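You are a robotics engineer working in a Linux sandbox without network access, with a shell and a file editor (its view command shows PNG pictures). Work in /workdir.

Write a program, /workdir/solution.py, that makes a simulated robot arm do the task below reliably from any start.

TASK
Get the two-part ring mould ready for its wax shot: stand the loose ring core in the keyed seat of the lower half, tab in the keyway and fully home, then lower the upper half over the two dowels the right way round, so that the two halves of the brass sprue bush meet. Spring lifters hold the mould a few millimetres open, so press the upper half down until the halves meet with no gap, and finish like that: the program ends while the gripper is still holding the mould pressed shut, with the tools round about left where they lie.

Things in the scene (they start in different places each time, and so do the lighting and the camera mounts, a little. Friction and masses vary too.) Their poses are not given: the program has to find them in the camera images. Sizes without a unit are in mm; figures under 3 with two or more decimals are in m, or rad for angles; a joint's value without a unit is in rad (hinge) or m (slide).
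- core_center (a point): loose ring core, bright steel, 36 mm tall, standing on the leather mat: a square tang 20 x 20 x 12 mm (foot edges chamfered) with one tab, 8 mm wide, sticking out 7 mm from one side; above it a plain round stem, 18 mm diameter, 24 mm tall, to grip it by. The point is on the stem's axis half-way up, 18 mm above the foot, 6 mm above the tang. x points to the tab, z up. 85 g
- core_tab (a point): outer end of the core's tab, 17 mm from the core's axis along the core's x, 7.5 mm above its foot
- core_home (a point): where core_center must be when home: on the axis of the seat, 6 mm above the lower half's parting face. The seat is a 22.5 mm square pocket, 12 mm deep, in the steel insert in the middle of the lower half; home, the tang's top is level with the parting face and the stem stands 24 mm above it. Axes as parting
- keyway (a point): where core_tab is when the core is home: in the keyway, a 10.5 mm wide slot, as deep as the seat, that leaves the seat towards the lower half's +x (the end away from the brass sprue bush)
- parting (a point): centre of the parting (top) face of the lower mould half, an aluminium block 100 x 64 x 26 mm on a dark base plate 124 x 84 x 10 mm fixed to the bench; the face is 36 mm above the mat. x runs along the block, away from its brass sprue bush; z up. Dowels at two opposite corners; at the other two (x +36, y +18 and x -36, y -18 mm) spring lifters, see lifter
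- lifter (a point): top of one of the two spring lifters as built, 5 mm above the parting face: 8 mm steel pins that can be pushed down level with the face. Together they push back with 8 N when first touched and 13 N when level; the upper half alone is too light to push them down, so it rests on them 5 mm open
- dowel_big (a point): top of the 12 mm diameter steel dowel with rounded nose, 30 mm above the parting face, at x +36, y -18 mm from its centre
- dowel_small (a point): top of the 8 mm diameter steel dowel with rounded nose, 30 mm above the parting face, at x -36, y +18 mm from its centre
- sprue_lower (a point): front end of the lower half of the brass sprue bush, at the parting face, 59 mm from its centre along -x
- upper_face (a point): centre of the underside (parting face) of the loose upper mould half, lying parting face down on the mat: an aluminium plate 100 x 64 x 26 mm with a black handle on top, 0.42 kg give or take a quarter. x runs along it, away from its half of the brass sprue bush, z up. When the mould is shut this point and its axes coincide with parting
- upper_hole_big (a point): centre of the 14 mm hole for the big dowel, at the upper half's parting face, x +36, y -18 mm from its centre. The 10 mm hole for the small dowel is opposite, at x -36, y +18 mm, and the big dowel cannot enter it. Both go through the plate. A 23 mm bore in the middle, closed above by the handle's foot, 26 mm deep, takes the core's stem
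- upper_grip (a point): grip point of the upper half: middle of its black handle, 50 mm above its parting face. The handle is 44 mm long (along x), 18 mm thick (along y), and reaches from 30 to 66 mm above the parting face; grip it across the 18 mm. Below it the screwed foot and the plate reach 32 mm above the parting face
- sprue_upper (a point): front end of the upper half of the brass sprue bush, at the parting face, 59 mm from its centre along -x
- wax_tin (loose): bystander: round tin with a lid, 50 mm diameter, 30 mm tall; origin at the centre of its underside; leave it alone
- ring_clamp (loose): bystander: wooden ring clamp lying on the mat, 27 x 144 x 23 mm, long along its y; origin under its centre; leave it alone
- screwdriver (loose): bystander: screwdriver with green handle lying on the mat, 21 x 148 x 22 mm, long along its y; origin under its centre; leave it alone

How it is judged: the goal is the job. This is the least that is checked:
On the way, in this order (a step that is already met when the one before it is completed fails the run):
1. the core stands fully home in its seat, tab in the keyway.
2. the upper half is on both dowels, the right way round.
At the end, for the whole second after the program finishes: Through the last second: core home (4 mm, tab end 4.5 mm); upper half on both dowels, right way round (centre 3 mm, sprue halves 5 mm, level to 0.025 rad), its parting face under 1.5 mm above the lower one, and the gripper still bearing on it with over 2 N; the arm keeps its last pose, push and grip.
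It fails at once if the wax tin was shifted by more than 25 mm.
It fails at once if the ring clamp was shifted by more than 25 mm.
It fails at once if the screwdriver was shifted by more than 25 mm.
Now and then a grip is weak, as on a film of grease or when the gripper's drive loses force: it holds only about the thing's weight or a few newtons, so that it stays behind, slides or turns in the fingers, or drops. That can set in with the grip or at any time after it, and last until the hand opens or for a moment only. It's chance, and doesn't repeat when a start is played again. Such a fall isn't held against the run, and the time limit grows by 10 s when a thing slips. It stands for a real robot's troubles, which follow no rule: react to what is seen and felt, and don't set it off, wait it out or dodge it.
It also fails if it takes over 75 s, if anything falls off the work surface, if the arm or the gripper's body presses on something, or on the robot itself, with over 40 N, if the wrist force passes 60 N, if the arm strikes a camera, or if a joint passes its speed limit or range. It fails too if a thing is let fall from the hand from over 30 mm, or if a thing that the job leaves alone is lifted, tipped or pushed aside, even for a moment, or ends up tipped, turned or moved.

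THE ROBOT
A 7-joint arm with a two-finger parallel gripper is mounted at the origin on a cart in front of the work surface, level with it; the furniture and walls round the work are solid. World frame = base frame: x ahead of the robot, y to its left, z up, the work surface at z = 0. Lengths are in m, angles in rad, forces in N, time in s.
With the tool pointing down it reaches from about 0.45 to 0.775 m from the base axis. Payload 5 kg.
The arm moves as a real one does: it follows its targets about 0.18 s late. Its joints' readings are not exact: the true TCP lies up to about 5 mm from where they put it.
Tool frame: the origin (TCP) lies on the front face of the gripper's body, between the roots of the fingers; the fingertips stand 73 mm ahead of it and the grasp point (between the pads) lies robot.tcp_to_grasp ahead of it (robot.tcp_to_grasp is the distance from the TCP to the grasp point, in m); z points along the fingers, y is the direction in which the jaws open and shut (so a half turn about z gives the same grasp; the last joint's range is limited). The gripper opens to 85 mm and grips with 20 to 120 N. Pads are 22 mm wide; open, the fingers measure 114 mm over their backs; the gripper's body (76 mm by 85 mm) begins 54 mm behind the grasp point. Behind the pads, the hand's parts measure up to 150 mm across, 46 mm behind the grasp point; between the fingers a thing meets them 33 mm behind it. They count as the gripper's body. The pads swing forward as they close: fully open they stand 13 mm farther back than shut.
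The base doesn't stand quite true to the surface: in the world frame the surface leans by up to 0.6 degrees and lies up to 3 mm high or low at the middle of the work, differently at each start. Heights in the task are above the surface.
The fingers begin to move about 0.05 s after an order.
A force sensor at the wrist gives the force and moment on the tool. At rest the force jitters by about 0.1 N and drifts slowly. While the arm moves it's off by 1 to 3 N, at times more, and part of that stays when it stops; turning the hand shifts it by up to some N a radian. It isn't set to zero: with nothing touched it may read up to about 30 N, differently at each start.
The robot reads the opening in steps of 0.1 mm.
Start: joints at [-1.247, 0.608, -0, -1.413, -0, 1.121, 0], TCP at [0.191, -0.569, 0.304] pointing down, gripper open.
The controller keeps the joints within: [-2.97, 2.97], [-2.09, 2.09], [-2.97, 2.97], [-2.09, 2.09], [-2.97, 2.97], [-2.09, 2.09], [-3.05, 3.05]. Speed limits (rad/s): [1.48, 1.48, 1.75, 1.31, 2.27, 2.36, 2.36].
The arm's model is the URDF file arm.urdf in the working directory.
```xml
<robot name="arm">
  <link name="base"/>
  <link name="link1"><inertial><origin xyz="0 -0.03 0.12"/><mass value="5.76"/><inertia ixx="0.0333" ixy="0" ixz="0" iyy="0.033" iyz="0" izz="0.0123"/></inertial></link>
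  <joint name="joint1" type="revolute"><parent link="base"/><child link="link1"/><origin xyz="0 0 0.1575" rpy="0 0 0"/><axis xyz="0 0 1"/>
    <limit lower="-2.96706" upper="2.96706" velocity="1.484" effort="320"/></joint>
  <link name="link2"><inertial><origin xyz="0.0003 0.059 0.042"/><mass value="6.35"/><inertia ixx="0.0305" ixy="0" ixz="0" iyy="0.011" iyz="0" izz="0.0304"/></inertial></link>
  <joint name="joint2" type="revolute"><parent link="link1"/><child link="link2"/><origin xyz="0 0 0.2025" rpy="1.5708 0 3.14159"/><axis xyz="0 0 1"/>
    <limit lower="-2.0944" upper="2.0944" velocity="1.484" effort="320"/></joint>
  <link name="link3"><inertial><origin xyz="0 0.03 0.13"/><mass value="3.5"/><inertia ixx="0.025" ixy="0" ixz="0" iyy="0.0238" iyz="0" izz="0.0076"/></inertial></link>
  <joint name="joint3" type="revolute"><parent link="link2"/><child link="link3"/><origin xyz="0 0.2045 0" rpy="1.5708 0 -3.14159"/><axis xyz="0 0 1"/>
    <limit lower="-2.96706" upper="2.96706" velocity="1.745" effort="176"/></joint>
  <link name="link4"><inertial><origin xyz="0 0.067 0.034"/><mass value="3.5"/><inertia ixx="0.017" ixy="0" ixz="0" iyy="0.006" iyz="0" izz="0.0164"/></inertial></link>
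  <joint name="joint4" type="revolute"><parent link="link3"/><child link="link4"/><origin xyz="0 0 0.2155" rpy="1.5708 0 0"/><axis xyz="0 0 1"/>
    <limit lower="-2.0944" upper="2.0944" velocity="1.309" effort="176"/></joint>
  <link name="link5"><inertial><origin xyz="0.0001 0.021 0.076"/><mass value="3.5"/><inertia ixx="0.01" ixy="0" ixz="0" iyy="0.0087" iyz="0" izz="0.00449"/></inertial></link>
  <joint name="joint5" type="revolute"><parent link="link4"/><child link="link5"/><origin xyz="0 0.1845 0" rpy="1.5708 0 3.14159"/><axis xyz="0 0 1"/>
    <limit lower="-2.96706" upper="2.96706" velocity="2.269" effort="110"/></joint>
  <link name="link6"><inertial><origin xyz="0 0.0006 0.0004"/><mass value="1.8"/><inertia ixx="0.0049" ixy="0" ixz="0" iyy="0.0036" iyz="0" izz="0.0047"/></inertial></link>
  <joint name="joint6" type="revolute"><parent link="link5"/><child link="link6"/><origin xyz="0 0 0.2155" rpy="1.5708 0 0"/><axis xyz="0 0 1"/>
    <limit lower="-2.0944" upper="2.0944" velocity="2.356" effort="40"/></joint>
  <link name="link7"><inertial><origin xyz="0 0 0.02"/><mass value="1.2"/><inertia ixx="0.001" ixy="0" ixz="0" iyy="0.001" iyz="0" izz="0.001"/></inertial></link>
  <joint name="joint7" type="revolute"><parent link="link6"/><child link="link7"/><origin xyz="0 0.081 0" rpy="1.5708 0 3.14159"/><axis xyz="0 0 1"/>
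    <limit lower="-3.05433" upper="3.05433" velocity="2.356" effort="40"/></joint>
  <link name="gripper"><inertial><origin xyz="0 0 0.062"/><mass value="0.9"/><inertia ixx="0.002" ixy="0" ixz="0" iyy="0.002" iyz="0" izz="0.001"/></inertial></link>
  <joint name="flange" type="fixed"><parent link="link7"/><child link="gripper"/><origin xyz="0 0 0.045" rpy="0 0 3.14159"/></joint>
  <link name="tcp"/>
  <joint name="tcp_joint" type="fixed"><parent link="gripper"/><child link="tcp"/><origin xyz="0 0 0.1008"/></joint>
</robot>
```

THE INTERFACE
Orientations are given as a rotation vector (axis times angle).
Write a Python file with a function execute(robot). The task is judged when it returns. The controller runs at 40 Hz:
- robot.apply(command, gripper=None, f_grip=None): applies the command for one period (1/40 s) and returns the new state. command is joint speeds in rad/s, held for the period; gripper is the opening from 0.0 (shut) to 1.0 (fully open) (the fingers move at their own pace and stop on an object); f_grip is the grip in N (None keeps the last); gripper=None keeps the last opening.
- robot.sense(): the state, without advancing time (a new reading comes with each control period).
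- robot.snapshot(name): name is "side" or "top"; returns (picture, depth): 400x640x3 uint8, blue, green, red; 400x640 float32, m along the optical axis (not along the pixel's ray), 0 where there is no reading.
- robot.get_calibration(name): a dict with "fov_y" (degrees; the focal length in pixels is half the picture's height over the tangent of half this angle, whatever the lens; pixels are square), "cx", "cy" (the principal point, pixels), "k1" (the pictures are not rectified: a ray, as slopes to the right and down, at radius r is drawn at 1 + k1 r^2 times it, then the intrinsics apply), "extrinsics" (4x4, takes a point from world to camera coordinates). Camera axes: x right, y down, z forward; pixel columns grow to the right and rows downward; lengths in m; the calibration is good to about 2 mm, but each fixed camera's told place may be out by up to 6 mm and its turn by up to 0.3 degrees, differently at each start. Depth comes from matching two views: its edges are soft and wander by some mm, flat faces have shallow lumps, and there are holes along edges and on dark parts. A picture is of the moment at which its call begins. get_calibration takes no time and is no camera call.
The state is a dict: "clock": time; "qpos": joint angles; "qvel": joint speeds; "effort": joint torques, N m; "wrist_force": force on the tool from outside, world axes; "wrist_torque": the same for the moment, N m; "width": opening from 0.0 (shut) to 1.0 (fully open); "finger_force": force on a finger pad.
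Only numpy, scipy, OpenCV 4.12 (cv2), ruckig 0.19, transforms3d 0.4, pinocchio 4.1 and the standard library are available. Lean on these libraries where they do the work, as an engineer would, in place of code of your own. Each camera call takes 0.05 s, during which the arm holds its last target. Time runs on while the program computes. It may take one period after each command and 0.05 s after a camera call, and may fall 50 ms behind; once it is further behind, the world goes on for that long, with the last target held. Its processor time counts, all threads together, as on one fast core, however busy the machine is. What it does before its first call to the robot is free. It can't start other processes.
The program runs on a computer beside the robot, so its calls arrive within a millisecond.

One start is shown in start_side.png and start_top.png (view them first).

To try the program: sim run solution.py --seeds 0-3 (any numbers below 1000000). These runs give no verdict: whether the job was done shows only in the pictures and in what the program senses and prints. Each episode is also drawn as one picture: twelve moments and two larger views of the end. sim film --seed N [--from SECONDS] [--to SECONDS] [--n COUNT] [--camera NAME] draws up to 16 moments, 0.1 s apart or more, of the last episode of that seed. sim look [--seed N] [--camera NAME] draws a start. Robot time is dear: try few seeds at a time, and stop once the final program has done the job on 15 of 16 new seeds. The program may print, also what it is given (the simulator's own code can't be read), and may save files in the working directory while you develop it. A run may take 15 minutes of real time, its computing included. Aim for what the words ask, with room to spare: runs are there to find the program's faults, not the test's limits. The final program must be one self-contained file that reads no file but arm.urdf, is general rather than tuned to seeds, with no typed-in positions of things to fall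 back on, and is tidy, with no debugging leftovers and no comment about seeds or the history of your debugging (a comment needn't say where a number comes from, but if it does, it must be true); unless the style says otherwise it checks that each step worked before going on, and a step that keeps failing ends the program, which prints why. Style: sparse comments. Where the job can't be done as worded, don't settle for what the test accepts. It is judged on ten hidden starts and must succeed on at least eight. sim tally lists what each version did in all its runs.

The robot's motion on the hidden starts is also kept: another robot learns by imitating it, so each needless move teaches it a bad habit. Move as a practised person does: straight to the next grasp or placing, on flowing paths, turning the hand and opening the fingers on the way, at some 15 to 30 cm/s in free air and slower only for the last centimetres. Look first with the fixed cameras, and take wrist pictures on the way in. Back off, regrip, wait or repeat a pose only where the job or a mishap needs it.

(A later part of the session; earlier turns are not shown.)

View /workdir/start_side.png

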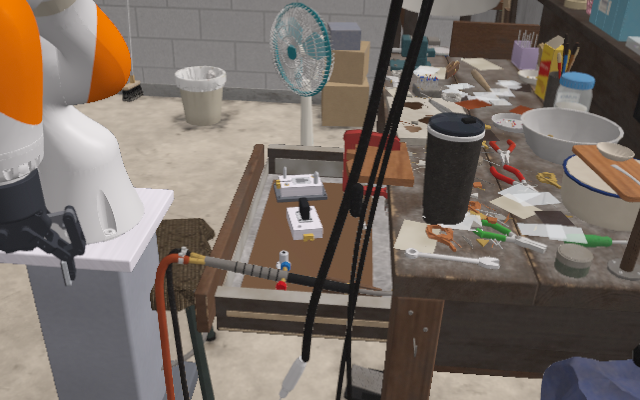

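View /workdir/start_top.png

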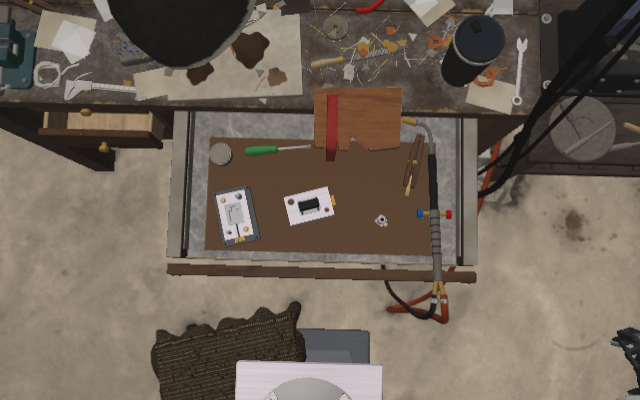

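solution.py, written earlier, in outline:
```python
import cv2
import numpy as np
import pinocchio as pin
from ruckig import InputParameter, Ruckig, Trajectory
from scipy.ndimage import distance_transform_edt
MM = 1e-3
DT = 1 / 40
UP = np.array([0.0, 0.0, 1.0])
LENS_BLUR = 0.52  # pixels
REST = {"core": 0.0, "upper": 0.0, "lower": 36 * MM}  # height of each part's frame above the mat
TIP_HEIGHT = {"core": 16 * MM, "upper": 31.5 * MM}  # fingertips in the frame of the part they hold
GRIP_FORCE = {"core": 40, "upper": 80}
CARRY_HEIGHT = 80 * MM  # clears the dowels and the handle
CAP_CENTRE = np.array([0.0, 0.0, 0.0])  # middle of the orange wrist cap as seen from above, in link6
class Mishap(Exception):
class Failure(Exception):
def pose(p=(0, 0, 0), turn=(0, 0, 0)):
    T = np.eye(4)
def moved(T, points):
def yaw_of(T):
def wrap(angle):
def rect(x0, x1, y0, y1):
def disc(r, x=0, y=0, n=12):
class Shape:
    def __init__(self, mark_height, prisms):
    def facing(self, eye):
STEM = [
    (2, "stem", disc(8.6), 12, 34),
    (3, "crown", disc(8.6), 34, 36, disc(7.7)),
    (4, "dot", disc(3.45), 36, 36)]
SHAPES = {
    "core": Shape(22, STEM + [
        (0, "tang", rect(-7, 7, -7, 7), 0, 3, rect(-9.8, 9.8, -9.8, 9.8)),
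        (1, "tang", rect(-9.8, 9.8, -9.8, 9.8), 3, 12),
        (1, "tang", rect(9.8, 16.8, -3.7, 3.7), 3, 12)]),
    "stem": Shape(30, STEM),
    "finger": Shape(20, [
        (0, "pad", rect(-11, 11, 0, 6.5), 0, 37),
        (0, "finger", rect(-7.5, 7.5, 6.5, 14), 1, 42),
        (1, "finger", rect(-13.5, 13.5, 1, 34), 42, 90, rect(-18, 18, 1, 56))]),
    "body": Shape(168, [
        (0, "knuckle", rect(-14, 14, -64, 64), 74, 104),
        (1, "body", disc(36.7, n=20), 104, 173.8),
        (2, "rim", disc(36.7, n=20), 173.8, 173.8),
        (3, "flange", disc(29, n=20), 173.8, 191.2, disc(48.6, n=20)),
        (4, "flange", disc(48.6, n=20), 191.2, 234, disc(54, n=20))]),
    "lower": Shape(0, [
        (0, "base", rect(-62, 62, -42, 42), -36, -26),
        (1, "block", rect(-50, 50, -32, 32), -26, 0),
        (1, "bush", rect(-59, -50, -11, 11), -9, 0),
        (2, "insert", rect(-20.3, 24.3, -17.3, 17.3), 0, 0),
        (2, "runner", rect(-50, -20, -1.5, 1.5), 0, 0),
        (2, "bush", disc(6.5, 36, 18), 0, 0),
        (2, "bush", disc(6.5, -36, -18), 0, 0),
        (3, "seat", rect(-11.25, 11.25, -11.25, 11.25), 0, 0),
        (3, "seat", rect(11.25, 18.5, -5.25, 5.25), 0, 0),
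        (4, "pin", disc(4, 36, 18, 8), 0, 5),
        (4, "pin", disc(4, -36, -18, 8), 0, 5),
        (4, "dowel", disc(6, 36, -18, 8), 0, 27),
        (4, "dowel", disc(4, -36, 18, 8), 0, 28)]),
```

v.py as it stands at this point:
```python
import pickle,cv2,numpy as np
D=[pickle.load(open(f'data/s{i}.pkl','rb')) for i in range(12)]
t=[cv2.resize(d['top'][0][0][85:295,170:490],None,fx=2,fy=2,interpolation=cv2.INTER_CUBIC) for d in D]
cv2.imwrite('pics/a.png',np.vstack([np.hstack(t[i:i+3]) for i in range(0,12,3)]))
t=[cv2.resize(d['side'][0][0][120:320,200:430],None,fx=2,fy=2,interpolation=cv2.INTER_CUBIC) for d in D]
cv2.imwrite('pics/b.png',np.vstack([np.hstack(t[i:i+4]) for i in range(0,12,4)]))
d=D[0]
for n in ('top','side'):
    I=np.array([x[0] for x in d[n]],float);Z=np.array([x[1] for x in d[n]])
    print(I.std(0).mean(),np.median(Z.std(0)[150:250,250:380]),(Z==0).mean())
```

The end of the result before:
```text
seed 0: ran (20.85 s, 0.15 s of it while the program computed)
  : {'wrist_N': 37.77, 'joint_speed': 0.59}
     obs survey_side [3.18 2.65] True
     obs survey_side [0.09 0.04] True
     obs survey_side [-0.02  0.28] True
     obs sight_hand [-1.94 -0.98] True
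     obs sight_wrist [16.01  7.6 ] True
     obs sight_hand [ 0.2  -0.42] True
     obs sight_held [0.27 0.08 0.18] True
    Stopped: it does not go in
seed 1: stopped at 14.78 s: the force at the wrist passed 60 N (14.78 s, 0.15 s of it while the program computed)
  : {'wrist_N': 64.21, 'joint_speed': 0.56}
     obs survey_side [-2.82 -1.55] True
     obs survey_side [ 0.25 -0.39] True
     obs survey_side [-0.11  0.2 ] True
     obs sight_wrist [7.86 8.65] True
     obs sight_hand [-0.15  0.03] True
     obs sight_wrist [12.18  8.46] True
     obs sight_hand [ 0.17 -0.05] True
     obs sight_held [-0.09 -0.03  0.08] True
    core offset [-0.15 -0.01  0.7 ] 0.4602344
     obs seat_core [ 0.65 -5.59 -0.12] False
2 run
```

```bash
cd /workdir; cat > tr.py <<'E'
import sys,pickle
from solution import *
np.set_printoptions(precision=2,suppress=True,linewidth=200,legacy='1.25')
cal,log,pics=pickle.load(open(f'data/r{sys.argv[1]}.pkl','rb'))
a,b,n=float(sys.argv[2]),float(sys.argv[3]),int(sys.argv[4]);z=None
for c,g,s,w,fl in log[::n]:
    if a<=s['clock']<=b:
        H=hand_at(s['qpos']);W=np.r_[s['wrist_force'],s['wrist_torque']]
        if z is None:z=W
        W=W-z
        print(f"{s['clock']:.2f}",w[2] if w[1]=='run' else w[1],(H[:3,3]*1e3).round(1),f"{np.degrees(yaw_of(H)):.1f}",'' if fl is None else f"h={(H[2,3]-fl)*1e3:.1f}",W[:3].round(1),W[3:]+np.cross(UP*.19,W[:3]),f"{s['width']*85:.1f} {s['finger_force']:.0f}")
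E
cat > pv.py <<'E'
import sys,pickle
from solution import *
rows=[]
for k in sys.argv[1:]:
    cal,log,pics=pickle.load(open(f'data/r{k}.pkl','rb'));c=Camera(cal['side']);u,v=c.project(np.array([.475,.02,.05])).astype(int);r=[]
    for n,s,p,w in pics:
        if n=='side':
            i=cv2.resize(p[0][v-60:v+65,u-45:u+45],None,fx=3.5,fy=3.5,interpolation=cv2.INTER_CUBIC);cv2.putText(i,f"{k} {s['clock']:.1f}",(3,15),0,.5,(0,255,255));r.append(i)
    r+=[r[0]*0]*(-len(r)%6);rows+=[np.hstack(r[i:i+6]) for i in range(0,len(r),6)]
cv2.imwrite('pics/a.png',np.vstack(rows))
E
python3 tr.py 1 6 15 3; python3 tr.py 0 8.7 14 6; python3 pv.py 0 1
```

View /workdir/pics/a.png

```text
8.72 lower_in [479.5 160.9  54.6] 91.9 h=11.9 [0. 0. 0.] [0. 0. 0.] 16.5 40
8.88 lower_in [478.8 160.5  54.5] 91.9 h=11.9 [-0.7  1.   0.5] [ 0.06 -0.04 -0.01] 16.5 40
9.03 lower_in [478.8 159.6  54.5] 91.9 h=11.9 [-2.   1.2  1.8] [ 0.08  0.02 -0.01] 16.5 40
9.18 lower_in [479.5 159.1  54.5] 91.9 h=11.9 [-2.8  0.3  1.7] [0.06 0.04 0.02] 16.5 40
9.32 lower_in [480.3 159.3  54.5] 91.9 h=11.9 [-2.6 -0.6  1.7] [-0.    0.01  0.03] 16.5 40
9.47 lower_in [480.8 160.1  54.5] 91.9 h=11.9 [-1.4 -1.1  0.9] [-0.   -0.01  0.01] 16.5 40
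9.62 lower_in [480.7 161.2  54.6] 91.9 h=11.9 [-0.5 -0.9  1. ] [-0.03  0.02  0.03] 16.5 40
9.78 lower_in [479.9 161.8  54.6] 91.9 h=11.9 [-0.3 -0.6  0.6] [ 0.03 -0.07  0.01] 16.5 40
9.93 lower_in [478.9 161.9  54.6] 91.9 h=11.9 [0.2 0.3 0.5] [ 0.04 -0.01 -0.  ] 16.5 40
10.07 lower_in [478.  161.3  54.6] 91.9 h=11.9 [-0.6  1.1  1. ] [ 0.05 -0.08 -0.02] 16.5 40
10.22 lower_in [477.6 160.3  54.5] 91.9 h=11.9 [-1.4  1.6  1.3] [ 0.03 -0.03  0.01] 16.5 40
10.38 lower_in [477.7 159.2  54.5] 91.9 h=11.9 [-1.9  1.1  1.2] [ 0.07  0.04 -0.  ] 16.5 40
10.53 lower_in [478.5 158.4  54.5] 91.9 h=11.9 [-2.5  0.8  1.1] [0.04 0.06 0.  ] 16.5 40
10.68 lower_in [479.5 158.2  54.5] 91.9 h=11.9 [-2.6  0.   1.2] [0.03 0.06 0.03] 16.5 40
10.82 lower_in [480.6 158.5  54.5] 91.9 h=11.9 [-2.7 -0.9  1.4] [ 0.05 -0.    0.02] 16.5 40
10.97 lower_in [481.4 159.3  54.5] 91.9 h=11.9 [-1.9 -1.3  1.4] [0.04 0.   0.01] 16.5 40
11.12 lower_in [481.7 160.4  54.5] 91.9 h=11.9 [-1.5 -1.3  1.1] [ 0.   -0.04  0.01] 16.5 40
11.28 lower_in [481.5 161.5  54.6] 91.9 h=11.9 [-1.2 -1.1  1.1] [-0.01 -0.1   0.  ] 16.5 40
11.43 lower_in [480.8 162.4  54.6] 91.9 h=11.9 [-0.4 -1.   0.6] [ 0.03 -0.07  0.01] 16.5 40
11.57 lower_in [479.7 163.   54.6] 91.9 h=11.9 [-0.  -0.3  1. ] [-0.01 -0.06 -0.01] 16.5 40
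11.72 lower_in [478.6 163.   54.6] 91.9 h=11.9 [0.1 0.2 0.9] [ 0.04 -0.05  0.  ] 16.5 40
11.88 lower_in [477.5 162.4  54.6] 91.9 h=11.9 [-0.2  0.6  0.7] [ 0.09 -0.08  0.  ] 16.5 40
12.03 lower_in [476.7 161.6  54.6] 91.9 h=11.9 [-0.6  1.   0.9] [ 0.1  -0.02 -0.01] 16.5 40
12.18 lower_in [476.4 160.4  54.5] 91.9 h=11.9 [-1.1  1.3  1. ] [ 0.09  0.04 -0.  ] 16.5 40
12.32 lower_in [476.5 159.3  54.5] 91.9 h=11.9 [-1.9  1.6  1. ] [ 0.02  0.03 -0.  ] 16.5 40
12.47 lower_in [477.1 158.3  54.5] 91.9 h=11.9 [-2.5  1.3  1.2] [-0.01  0.02  0.01] 16.5 40
12.62 lower_in [478.  157.6  54.5] 91.9 h=11.8 [-2.5  0.7  0.7] [0.02 0.09 0.02] 16.5 40
12.78 lower_in [479.1 157.4  54.5] 91.9 h=11.8 [-2.7  0.3  0.4] [-0.01  0.05  0.01] 16.5 40
12.93 lower_in [480.3 157.6  54.4] 91.9 h=11.8 [-2.6 -0.6  1. ] [0.02 0.05 0.  ] 16.5 40
13.07 lower_in [481.3 158.2  54.5] 91.9 h=11.8 [-2.3 -1.1  2.2] [-0.    0.09  0.02] 16.5 41
13.22 lower_in [482.  159.1  54.5] 91.9 h=11.9 [-2.  -1.3  1.5] [ 0.04 -0.03  0.02] 16.5 40
13.38 lower_in [482.4 160.3  54.6] 91.9 h=11.9 [-1.5 -1.1  1.3] [-0.   -0.02 -0.02] 16.5 40
13.53 lower_in [482.3 161.5  54.6] 91.9 h=11.9 [-1.2 -1.1  1.2] [-0.03 -0.05 -0.01] 16.5 40
13.68 lower_in [481.8 162.6  54.6] 91.9 h=12.0 [-0.6 -1.   0.9] [-0.03 -0.06  0.  ] 16.5 40
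13.82 lower_in [481.  163.5  54.6] 91.9 h=12.0 [-0.3 -0.8  0.9] [-0.   -0.09 -0.01] 16.5 40
13.97 lower_in [479.8 164.1  54.6] 91.9 h=12.0 [-0.4 -0.3  1.2] [ 0.   -0.13 -0.01] 16.5 40
Traceback (most recent call last):
  File "/workdir/tr.py", line 4, in <module>
    cal,log,pics=pickle.load(open(f'data/r{sys.argv[1]}.pkl','rb'))
                             ~~~~^^^^^^^^^^^^^^^^^^^^^^^^^^^^^^^^^
FileNotFoundError: [Errno 2] No such file or directory: 'data/r1.pkl'
Traceback (most recent call last):
  File "/workdir/pv.py", line 5, in <module>
    cal,log,pics=pickle.load(open(f'data/r{k}.pkl','rb'));c=Camera(cal['side']);u,v=c.project(np.array([.475,.02,.05])).astype(int);r=[]
                             ~~~~^^^^^^^^^^^^^^^^^^^^^^^
FileNotFoundError: [Errno 2] No such file or directory: 'data/r1.pkl'
```

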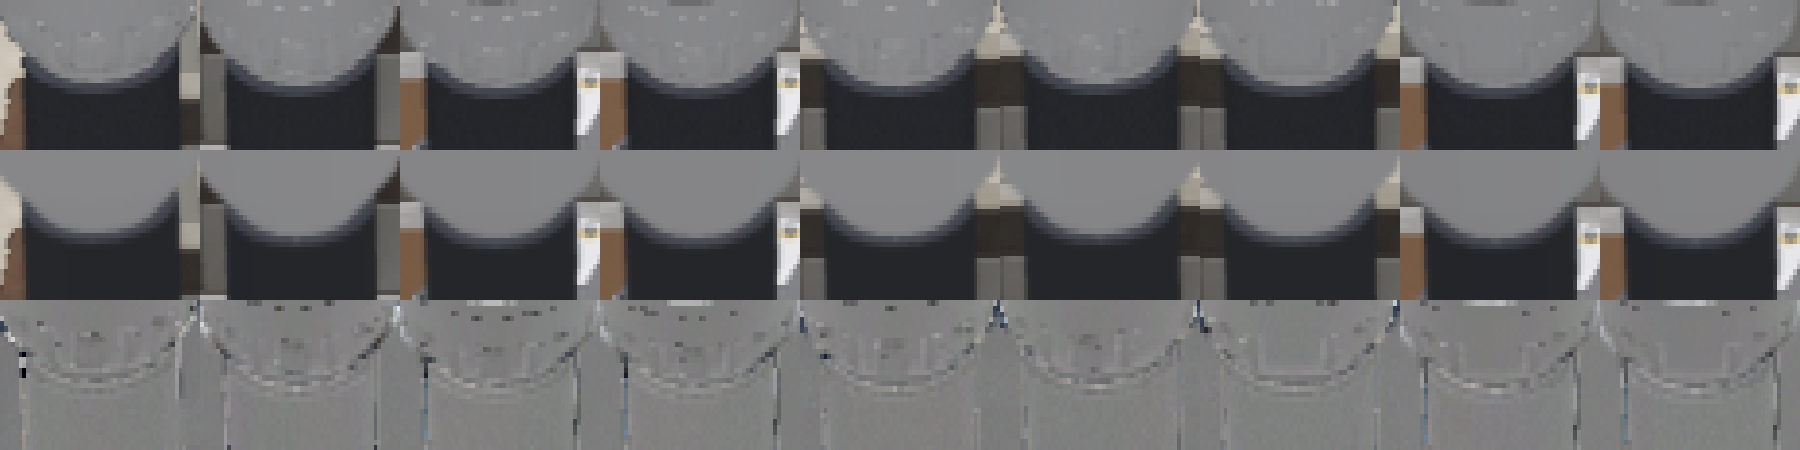

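```bash
cd /workdir; python3 - <<'E'
s=open('harness.txt').read()
s=s.replace(".get('floor')));return st",".get('floor')))\n        if np.linalg.norm(st['wrist_force']-s.log[0][2]['wrist_force'])>52: raise RuntimeError('HIGH FORCE')\n        return st")
open('harness.txt','w').write(s)
E
python3 tr.py 0 2.8 8.7 3; python3 pv.py 0; python3 - <<'E'
import pickle,cv2,numpy as np
cal,log,pics=pickle.load(open('data/r0.pkl','rb'))
a=cv2.imread('pics/a.png');t=np.hstack([p[2][0] for p in pics if p[0]=='top'][1:4])[:,:a.shape[1]]
z=np.hstack([cv2.resize(p[2][0][125:185,275:338],None,fx=10,fy=10,interpolation=0) for p in [[p for p in pics if p[0]=='side'][i] for i in (0,2,3)]])
cv2.imwrite('pics/a.png',np.vstack([a,t,z]))
E
```

View /workdir/pics/a.png

```text
2.88 pick [ 489.8 -109.9   61.3] -131.2  [0. 0. 0.] [0. 0. 0.] 42.0 0
3.00 pick [ 489.5 -110.    50.7] -131.2  [-0.4 -0.3  0.8] [ 0.06 -0.05  0.02] 42.0 0
3.08 pick [ 489.3 -109.9   47.5] -131.2  [0.5 0.5 1.7] [-0.09  0.08  0.01] 42.0 0
3.15 pick [ 487.9 -109.2   44.6] -131.2  [0.3 0.1 1.3] [-0.05  0.03  0.03] 42.0 0
3.23 pick [ 486.3 -108.2   41.3] -131.2  [-0.6  0.1  2. ] [-0.01 -0.08  0.  ] 42.0 0
3.30 pick [ 485.8 -107.9   37.5] -131.2  [-0.3  0.3  1.5] [-0.05 -0.02  0.01] 42.0 0
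3.38 pick [ 485.7 -107.9   33.3] -131.2  [-0.5  0.   1.4] [ 0.01 -0.09 -0.  ] 42.0 0
3.45 pick [ 485.7 -107.9   28.9] -131.2  [-0.4  0.4  1.9] [-0.08 -0.05  0.  ] 42.0 0
3.52 pick [ 485.7 -107.9   24.4] -131.2  [0.2 0.4 1.2] [-0.09  0.05  0.01] 42.0 0
3.60 pick [ 485.7 -107.9   20.2] -131.2  [-0.5  0.4  0.4] [-0.09 -0.08  0.  ] 42.0 0
3.67 pick [ 485.6 -107.9   17.5] -131.2  [-0.4  0.4  0.5] [-0.06 -0.07  0.01] 42.0 0
3.75 pick [ 485.6 -107.9   16.9] -131.2  [-0.1  0.4  0.9] [-0.09 -0.02  0.03] 32.4 0
3.83 pick [ 485.6 -107.9   16.9] -131.2  [ 0.2 -0.   3.3] [-0.06 -0.04  0.01] 21.3 1
3.90 pick [ 485.7 -107.9   17.1] -131.2  [-1.1  0.2  8.2] [-0.03  0.01  0.02] 16.5 39
3.98 pick [ 485.7 -107.9   17.1] -131.2  [-0.9  0.3  7.4] [-0.04 -0.    0.01] 16.5 39
4.05 carry [ 485.7 -107.9   17.1] -131.2  [-0.9  0.3  6.6] [-0.06 -0.   -0.  ] 16.5 39
4.12 carry [ 485.7 -107.9   17.3] -131.2  [-0.2  0.2 -0.2] [-0.04 -0.03 -0.  ] 16.5 39
4.20 carry [ 485.5 -107.8   19.5] -131.2  [ 0.   0.1 -0.9] [-0.04  0.02  0.01] 16.5 39
4.28 carry [ 485.4 -107.8   26.2] -131.2  [ 0.   0.2 -1.2] [-0.04  0.01 -0.01] 16.5 39
4.35 carry [ 485.6 -107.9   38. ] -131.2  [-0.1 -0.2 -1.5] [ 0.03 -0.    0.  ] 16.5 39
4.42 carry [ 485.9 -107.9   53.5] -131.1  [-0.8  0.2 -0. ] [-0.03 -0.16 -0.  ] 16.5 39
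4.50 carry [ 486.1 -107.6   69.8] -130.8  [ 0.  -0.   0.9] [-0.04  0.01  0.01] 16.5 39
4.58 carry [ 486.2 -106.1   84. ] -129.5  [-0.  -0.1  1.9] [-0.01 -0.02 -0.01] 16.5 39
4.65 carry [ 486.1 -102.9   93.4] -126.8  [ 0.3 -0.4  2.4] [0.01 0.08 0.  ] 16.5 39
4.72 carry [485.8 -97.7  97.6] -122.5  [ 0.  -0.4  1.9] [ 0.02  0.02 -0.01] 16.3 39
4.80 carry [485.5 -90.7  98.5] -116.7  [-0.5 -0.4  0.4] [ 0.03 -0.06  0.03] 16.3 39
4.88 carry [485.2 -82.7  98.5] -110.1  [-0.3 -0.3  0.5] [ 0.05 -0.03  0.01] 16.3 39
4.95 carry [485.  -74.4  98.3] -103.3  [0.1 0.7 0.6] [-0.15  0.04 -0.01] 16.3 39
5.03 carry [484.8 -66.1  98.2] -96.4  [-0.   0.4  0.2] [-0.1   0.03  0.02] 16.3 39
5.10 carry [484.6 -57.8  98.2] -89.5  [-1.5  0.8 -0.4] [-0.19 -0.25  0.02] 16.3 39
5.17 carry [484.4 -49.6  98.2] -82.6  [-1.  -0.8 -0.2] [ 0.12 -0.13 -0.  ] 16.3 39
5.25 carry [484.2 -41.3  98.2] -75.7  [-0.7 -0.8  1.1] [ 0.11 -0.09  0.02] 16.3 39
5.33 carry [484.  -33.1  98.2] -68.8  [-1.   0.8 -0.2] [-0.19 -0.11  0.01] 16.3 39
5.40 carry [483.8 -24.9  98.1] -61.9  [-1.6  1.5 -0.5] [-0.35 -0.24  0.02] 16.3 39
5.47 carry [483.6 -16.6  98.1] -55.1  [-1.2  0.7  0.9] [-0.19 -0.19 -0.  ] 16.3 39
5.55 carry [483.4  -8.4  98.1] -48.2  [-1.2  1.1  1.8] [-0.25 -0.15  0.  ] 16.3 39
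5.62 carry [483.2  -0.1  98.1] -41.3  [-1.7  1.   0.7] [-0.28 -0.27 -0.02] 16.3 39
5.70 carry [483.    8.1  98.1] -34.4  [-1.3  0.4  1.2] [-0.17 -0.18 -0.  ] 16.3 39
5.78 carry [482.9  16.3  98.1] -27.6  [-1.2 -0.2  0.9] [-0.05 -0.17  0.01] 16.3 39
5.85 carry [482.6  24.6  98.1] -20.7  [-1.3  0.2  0.4] [-0.13 -0.17 -0.  ] 16.3 39
5.92 carry [482.5  32.8  98.1] -13.8  [-0.8  0.5  2. ] [-0.21 -0.1  -0.03] 16.3 39
6.00 carry [482.3  41.1  98.1] -6.9  [-0.6  1.   1.4] [-0.32 -0.07 -0.03] 16.3 39
6.08 carry [482.1  49.3  98.1] -0.1  [-1.7  1.1  1. ] [-0.34 -0.29 -0.03] 16.3 39
6.15 carry [481.9  57.5  98.1] 6.8  [-2.1  0.5  1.1] [-0.21 -0.38 -0.03] 16.3 39
6.22 carry [481.7  65.8  98.1] 13.7  [-2.5 -0.8  0.9] [ 0.01 -0.45 -0.05] 16.3 39
6.30 carry [481.5  74.   98.1] 20.6  [-2.7 -0.9  0.8] [ 0.07 -0.48 -0.05] 16.3 39
6.38 carry [481.3  82.3  98.1] 27.4  [-1.4 -0.2  0.3] [-0.09 -0.25 -0.06] 16.3 39
6.45 carry [481.1  90.5  98.1] 34.3  [-1.9  0.2  0.4] [-0.19 -0.36 -0.07] 16.3 39
6.53 carry [480.9  98.7  98.1] 41.2  [-2.5 -1.2  0.5] [ 0.09 -0.49 -0.04] 16.3 39
6.60 carry [480.7 107.   98.1] 48.1  [-2.2 -0.9  0.4] [ 0.02 -0.42 -0.07] 16.3 39
6.67 carry [480.5 115.2  98.1] 54.9  [-1.4 -0.7  1.1] [-0.   -0.28 -0.04] 16.3 39
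6.75 carry [480.3 123.5  98.1] 61.8  [-1.5 -0.8  0.8] [ 0.02 -0.31 -0.04] 16.3 39
6.83 carry [480.1 131.7  98.1] 68.7  [-0.7 -0.9  0.8] [ 0.04 -0.18 -0.07] 16.3 39
6.90 carry [480.  139.9  98.1] 75.5  [-2.1 -0.6  2.4] [-0.   -0.43 -0.05] 16.3 39
6.97 carry [479.9 147.5  96.8] 81.8  [-1.4 -0.2  2.6] [-0.04 -0.31 -0.05] 16.3 39
7.05 carry [479.8 153.7  92. ] 86.9  [-1.3 -0.5  2.7] [ 0.04 -0.31 -0.03] 16.3 39
7.12 carry [479.7 158.   84. ] 90.5  [-1.7  0.3  2. ] [-0.12 -0.39 -0.06] 16.3 39
7.20 carry [479.5 160.4  74.9] 92.5  [-1.6  0.   0.1] [-0.07 -0.36 -0.06] 16.3 39
7.33 carry [479.2 161.3  65.3] 93.3  [-1.  -0.5 -0.3] [-0.02 -0.26 -0.06] 16.3 39
7.40 carry [479.2 161.2  63.6] 93.3  [-1.3 -0.7  0.2] [ 0.01 -0.3  -0.05] 16.3 39
7.53 lower_in [479.3 161.1  63.8] 93.3 h=21.1 [-1.2 -0.6  0.9] [-0.01 -0.29 -0.06] 16.3 39
7.60 lower_in [479.5 161.1  63.5] 93.1 h=20.9 [-1.4 -0.5  1. ] [-0.01 -0.31 -0.07] 16.3 39
7.67 lower_in [479.9 160.9  62.3] 92.5 h=19.6 [-1.6 -0.6  1. ] [-0.01 -0.36 -0.05] 16.3 39
7.75 lower_in [480.3 160.7  60.2] 92.1 h=17.5 [-1.5 -0.6  0.9] [-0.01 -0.37 -0.06] 16.3 39
7.83 lower_in [480.4 160.6  57.6] 91.9 h=15.0 [-1.2 -0.5  0.5] [-0.02 -0.27 -0.06] 16.3 39
7.90 lower_in [480.4 160.6  55.3] 91.9 h=12.6 [-1.3 -0.3  0.6] [-0.06 -0.3  -0.06] 16.3 39
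7.97 lower_in [480.5 160.6  54.2] 91.9 h=11.5 [-8.6 -5.6 40. ] [ 0.18 -0.04  0.02] 16.5 47
8.05 lower_in [480.5 160.5  54.2] 91.9 h=11.6 [-6.6 -2.9 33. ] [ 0.16 -0.06  0.01] 16.5 46
8.12 lower_in [480.2 160.4  54.5] 91.9 h=11.9 [-0.   0.8  9.9] [ 0.09 -0.37 -0.07] 16.5 41
8.20 lower_in [479.8 160.2  54.6] 91.9 h=12.0 [-0.8 -0.5  3.9] [ 0.05 -0.33 -0.07] 16.5 39
8.28 lower_in [479.7 160.2  54.6] 91.9 h=11.9 [-0.5 -0.2  4.8] [ 0.04 -0.31 -0.08] 16.5 40
8.35 lower_in [479.7 160.1  54.5] 91.9 h=11.9 [-1.7  0.2  7.2] [ 0.14 -0.34 -0.05] 16.5 40
8.43 lower_in [479.8 160.   54.5] 91.9 h=11.9 [-2.9 -0.7  9.4] [ 0.12 -0.25 -0.05] 16.5 41
8.50 lower_in [480.  160.2  54.5] 91.9 h=11.9 [-2.5 -1.7  9.4] [ 0.04 -0.23 -0.03] 16.5 41
8.57 lower_in [480.  160.5  54.6] 91.9 h=11.9 [-1.  -1.7  6.9] [ 0.05 -0.33 -0.07] 16.5 40
8.65 lower_in [479.8 160.8  54.6] 91.9 h=11.9 [-0.5 -1.5  6. ] [ 0.09 -0.35 -0.06] 16.5 40
```

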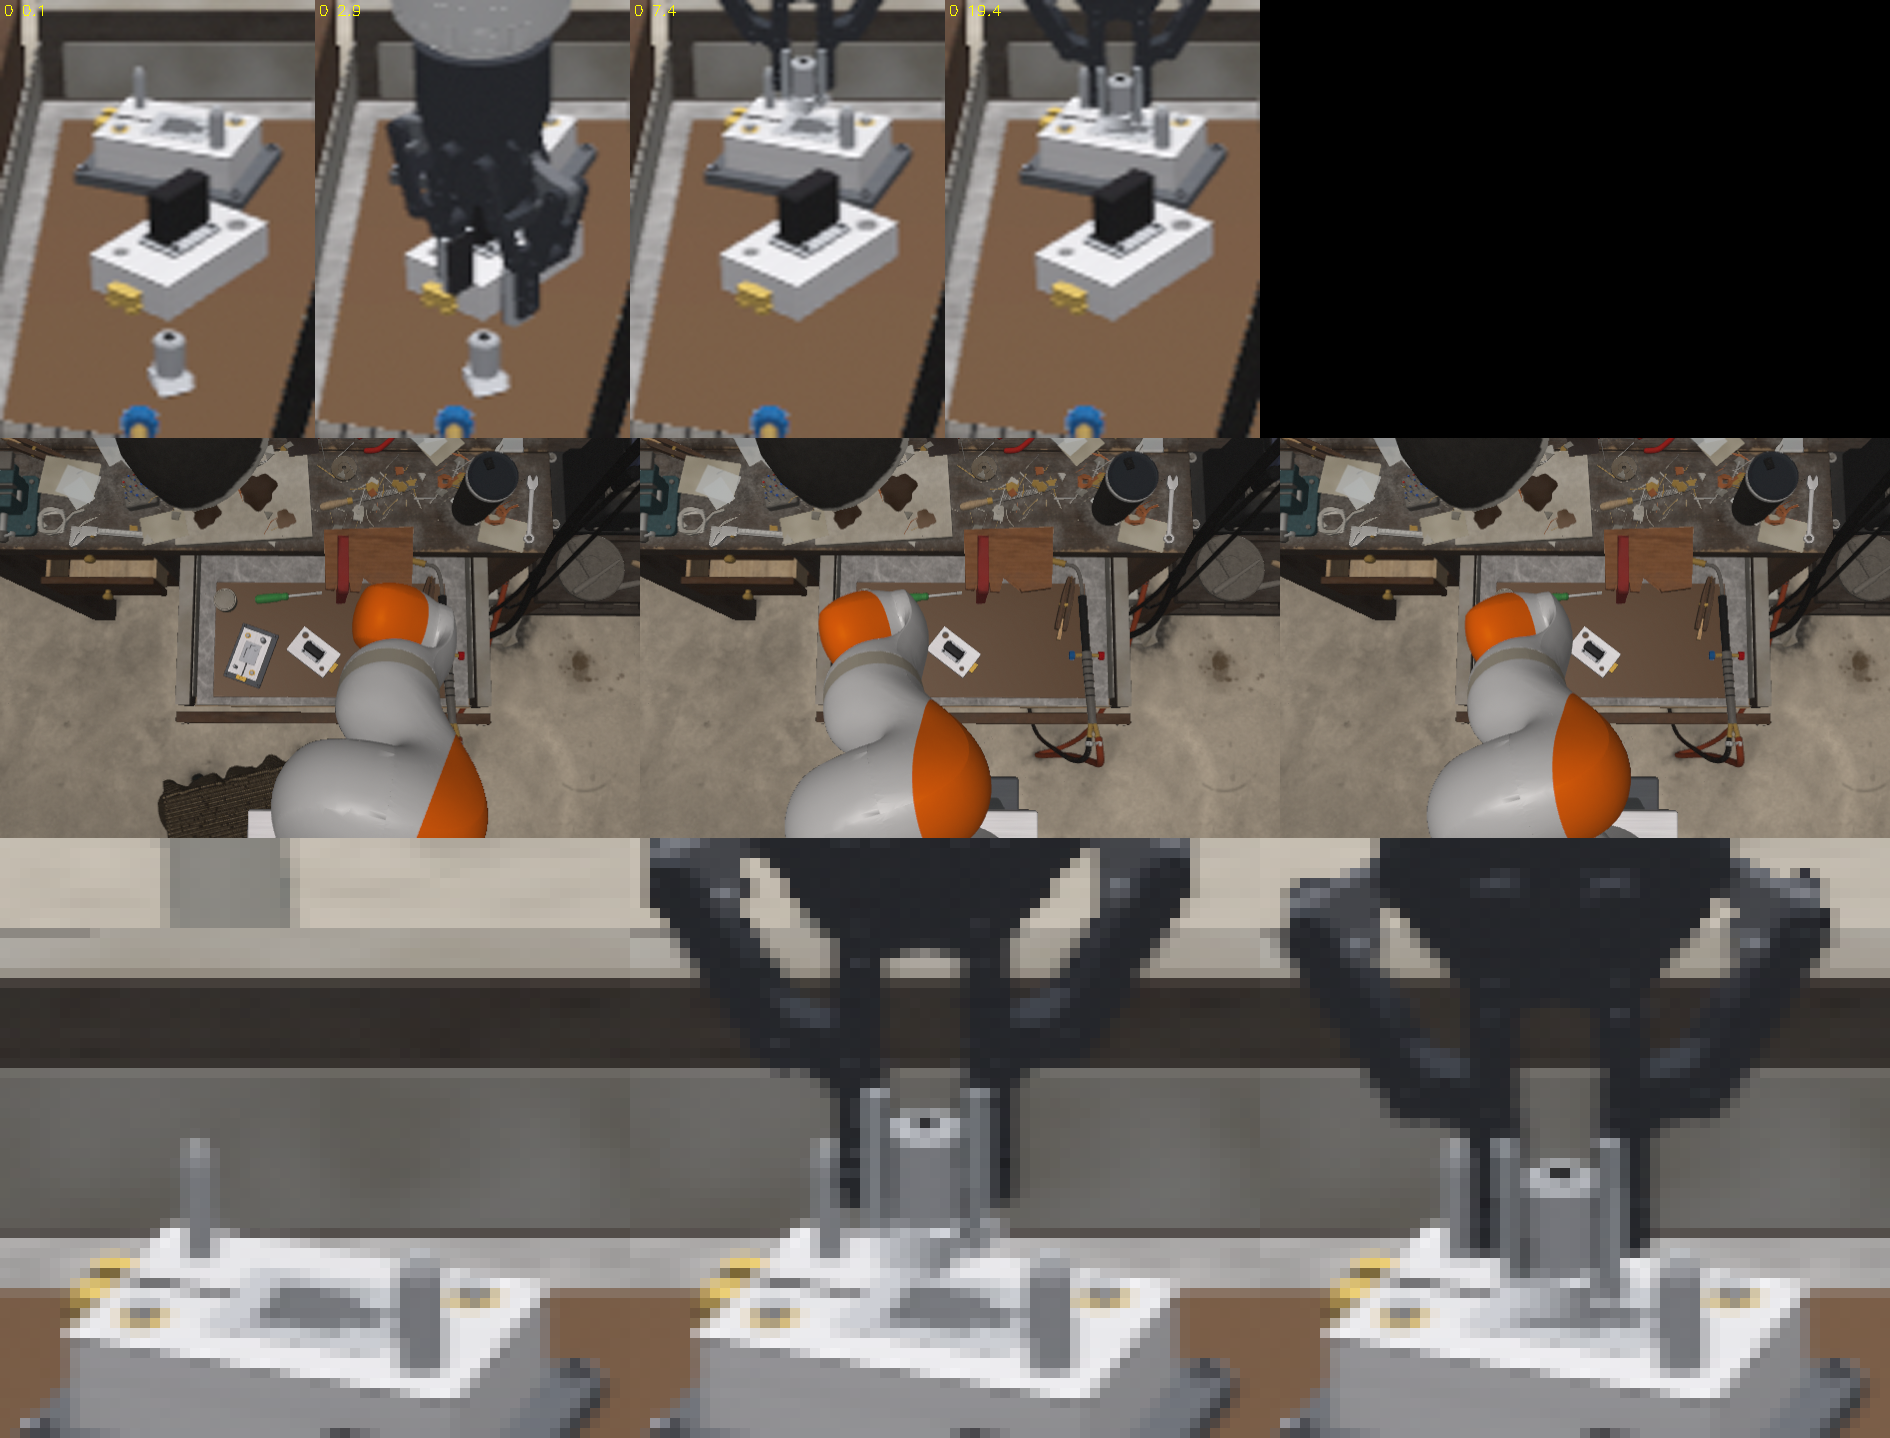

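```bash
cd /workdir; cat > rp.py <<'E'
import sys,pickle
import solution as S
from solution import *
np.set_printoptions(precision=2,suppress=True,linewidth=200,legacy='1.25')
class Rep:
    def __init__(s,k):
        s.cal,s.log,s.pics=pickle.load(open(f'data/r{k}.pkl','rb'));s.i=0
    def sense(s): return s.pics[min(s.i,len(s.pics)-1)][1]
    def get_calibration(s,n): return s.cal[n]
    def snapshot(s,n):
        assert s.pics[s.i][0]==n;s.i+=1;return s.pics[s.i-1][2]
shots=[]
_r=Match.refine
def ref(m,T,*a):
    T=_r(m,T,*a);e=m.error(T,m.colours(T));k=300/max(m.size)
    o=np.zeros((900,300,3),'u1')
    for i,x in enumerate((m.patch,m.patch+e,128+2*e)):
        x=cv2.resize(np.clip(x,0,255).astype('u1'),None,fx=k,fy=k,interpolation=0);o[i*300:i*300+x.shape[0],:x.shape[1]]=x
    shots.append(o);return T
Match.refine=ref
E
python3 - <<'E'
from rp import *
r=Rep(0);j=Job(r);w=j.world;del shots[:-3]
j.sight_wrist();j.sight_hand()
q=[l[2]['qpos'] for l in r.log if 'pick' in l[3]][-1]
def ih():
    T=np.linalg.inv(w.hand(q))@w.part('core');return np.array([T[0,3],0,T[2,3],yaw_of(T)])
w.assign('grip',ih,(3e-4,2e-4,3e-4,.01));print(w['grip']*1e3)
j.sight_wrist();j.sight_held('core');print(w['grip']*1e3)
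for k in w.slots: print(k,w[k]*1e3)
for i in (5,6):
  q=r.pics[i][1]['qpos'];v,J=w.linearise(lambda:(w.held(q)-j.home('core'))[:3,3]);print(v*1e3,np.sqrt(np.diag(J@w.P@J.T))*1e3,np.degrees([yaw_of(w.held(q)),yaw_of(j.home('core'))]))
j.sight_held('core')
cv2.imwrite('pics/a.png',np.hstack(shots[:3]+shots[5::2]))
E
```

View /workdir/pics/a.png

```text
[    0.03     0.     -16.09 -1969.53]
[    0.26     0.03   -15.66 -1947.62]
top [ 1.64 -3.1   0.57  1.78  0.8   1.05 -0.33]
side [ 1.45 -2.28  1.18  0.24 -1.44  0.41 -0.6 ]
joints [ 0.67  0.97  0.71 -0.49  0.17  0.37 -0.  ]
surface [1.57 5.5  3.8 ]
lower [ 479.3   161.64 -342.57]
upper [485.9   24.8  915.41]
core [ 485.68 -107.77 2044.83]
grip [    0.26     0.03   -15.66 -1947.62]
[-1.26  0.55 20.95] [0.57 1.55 0.64] [-18.21 -19.63]
[ 0.15 -5.29 10.23] [0.58 1.56 0.64] [-19.64 -19.63]
Traceback (most recent call last):
  File "<stdin>", line 12, in <module>
  File "/workdir/solution.py", line 687, in sight_held
    raise Mishap("it has shifted in the fingers")
solution.Mishap: it has shifted in the fingers
```

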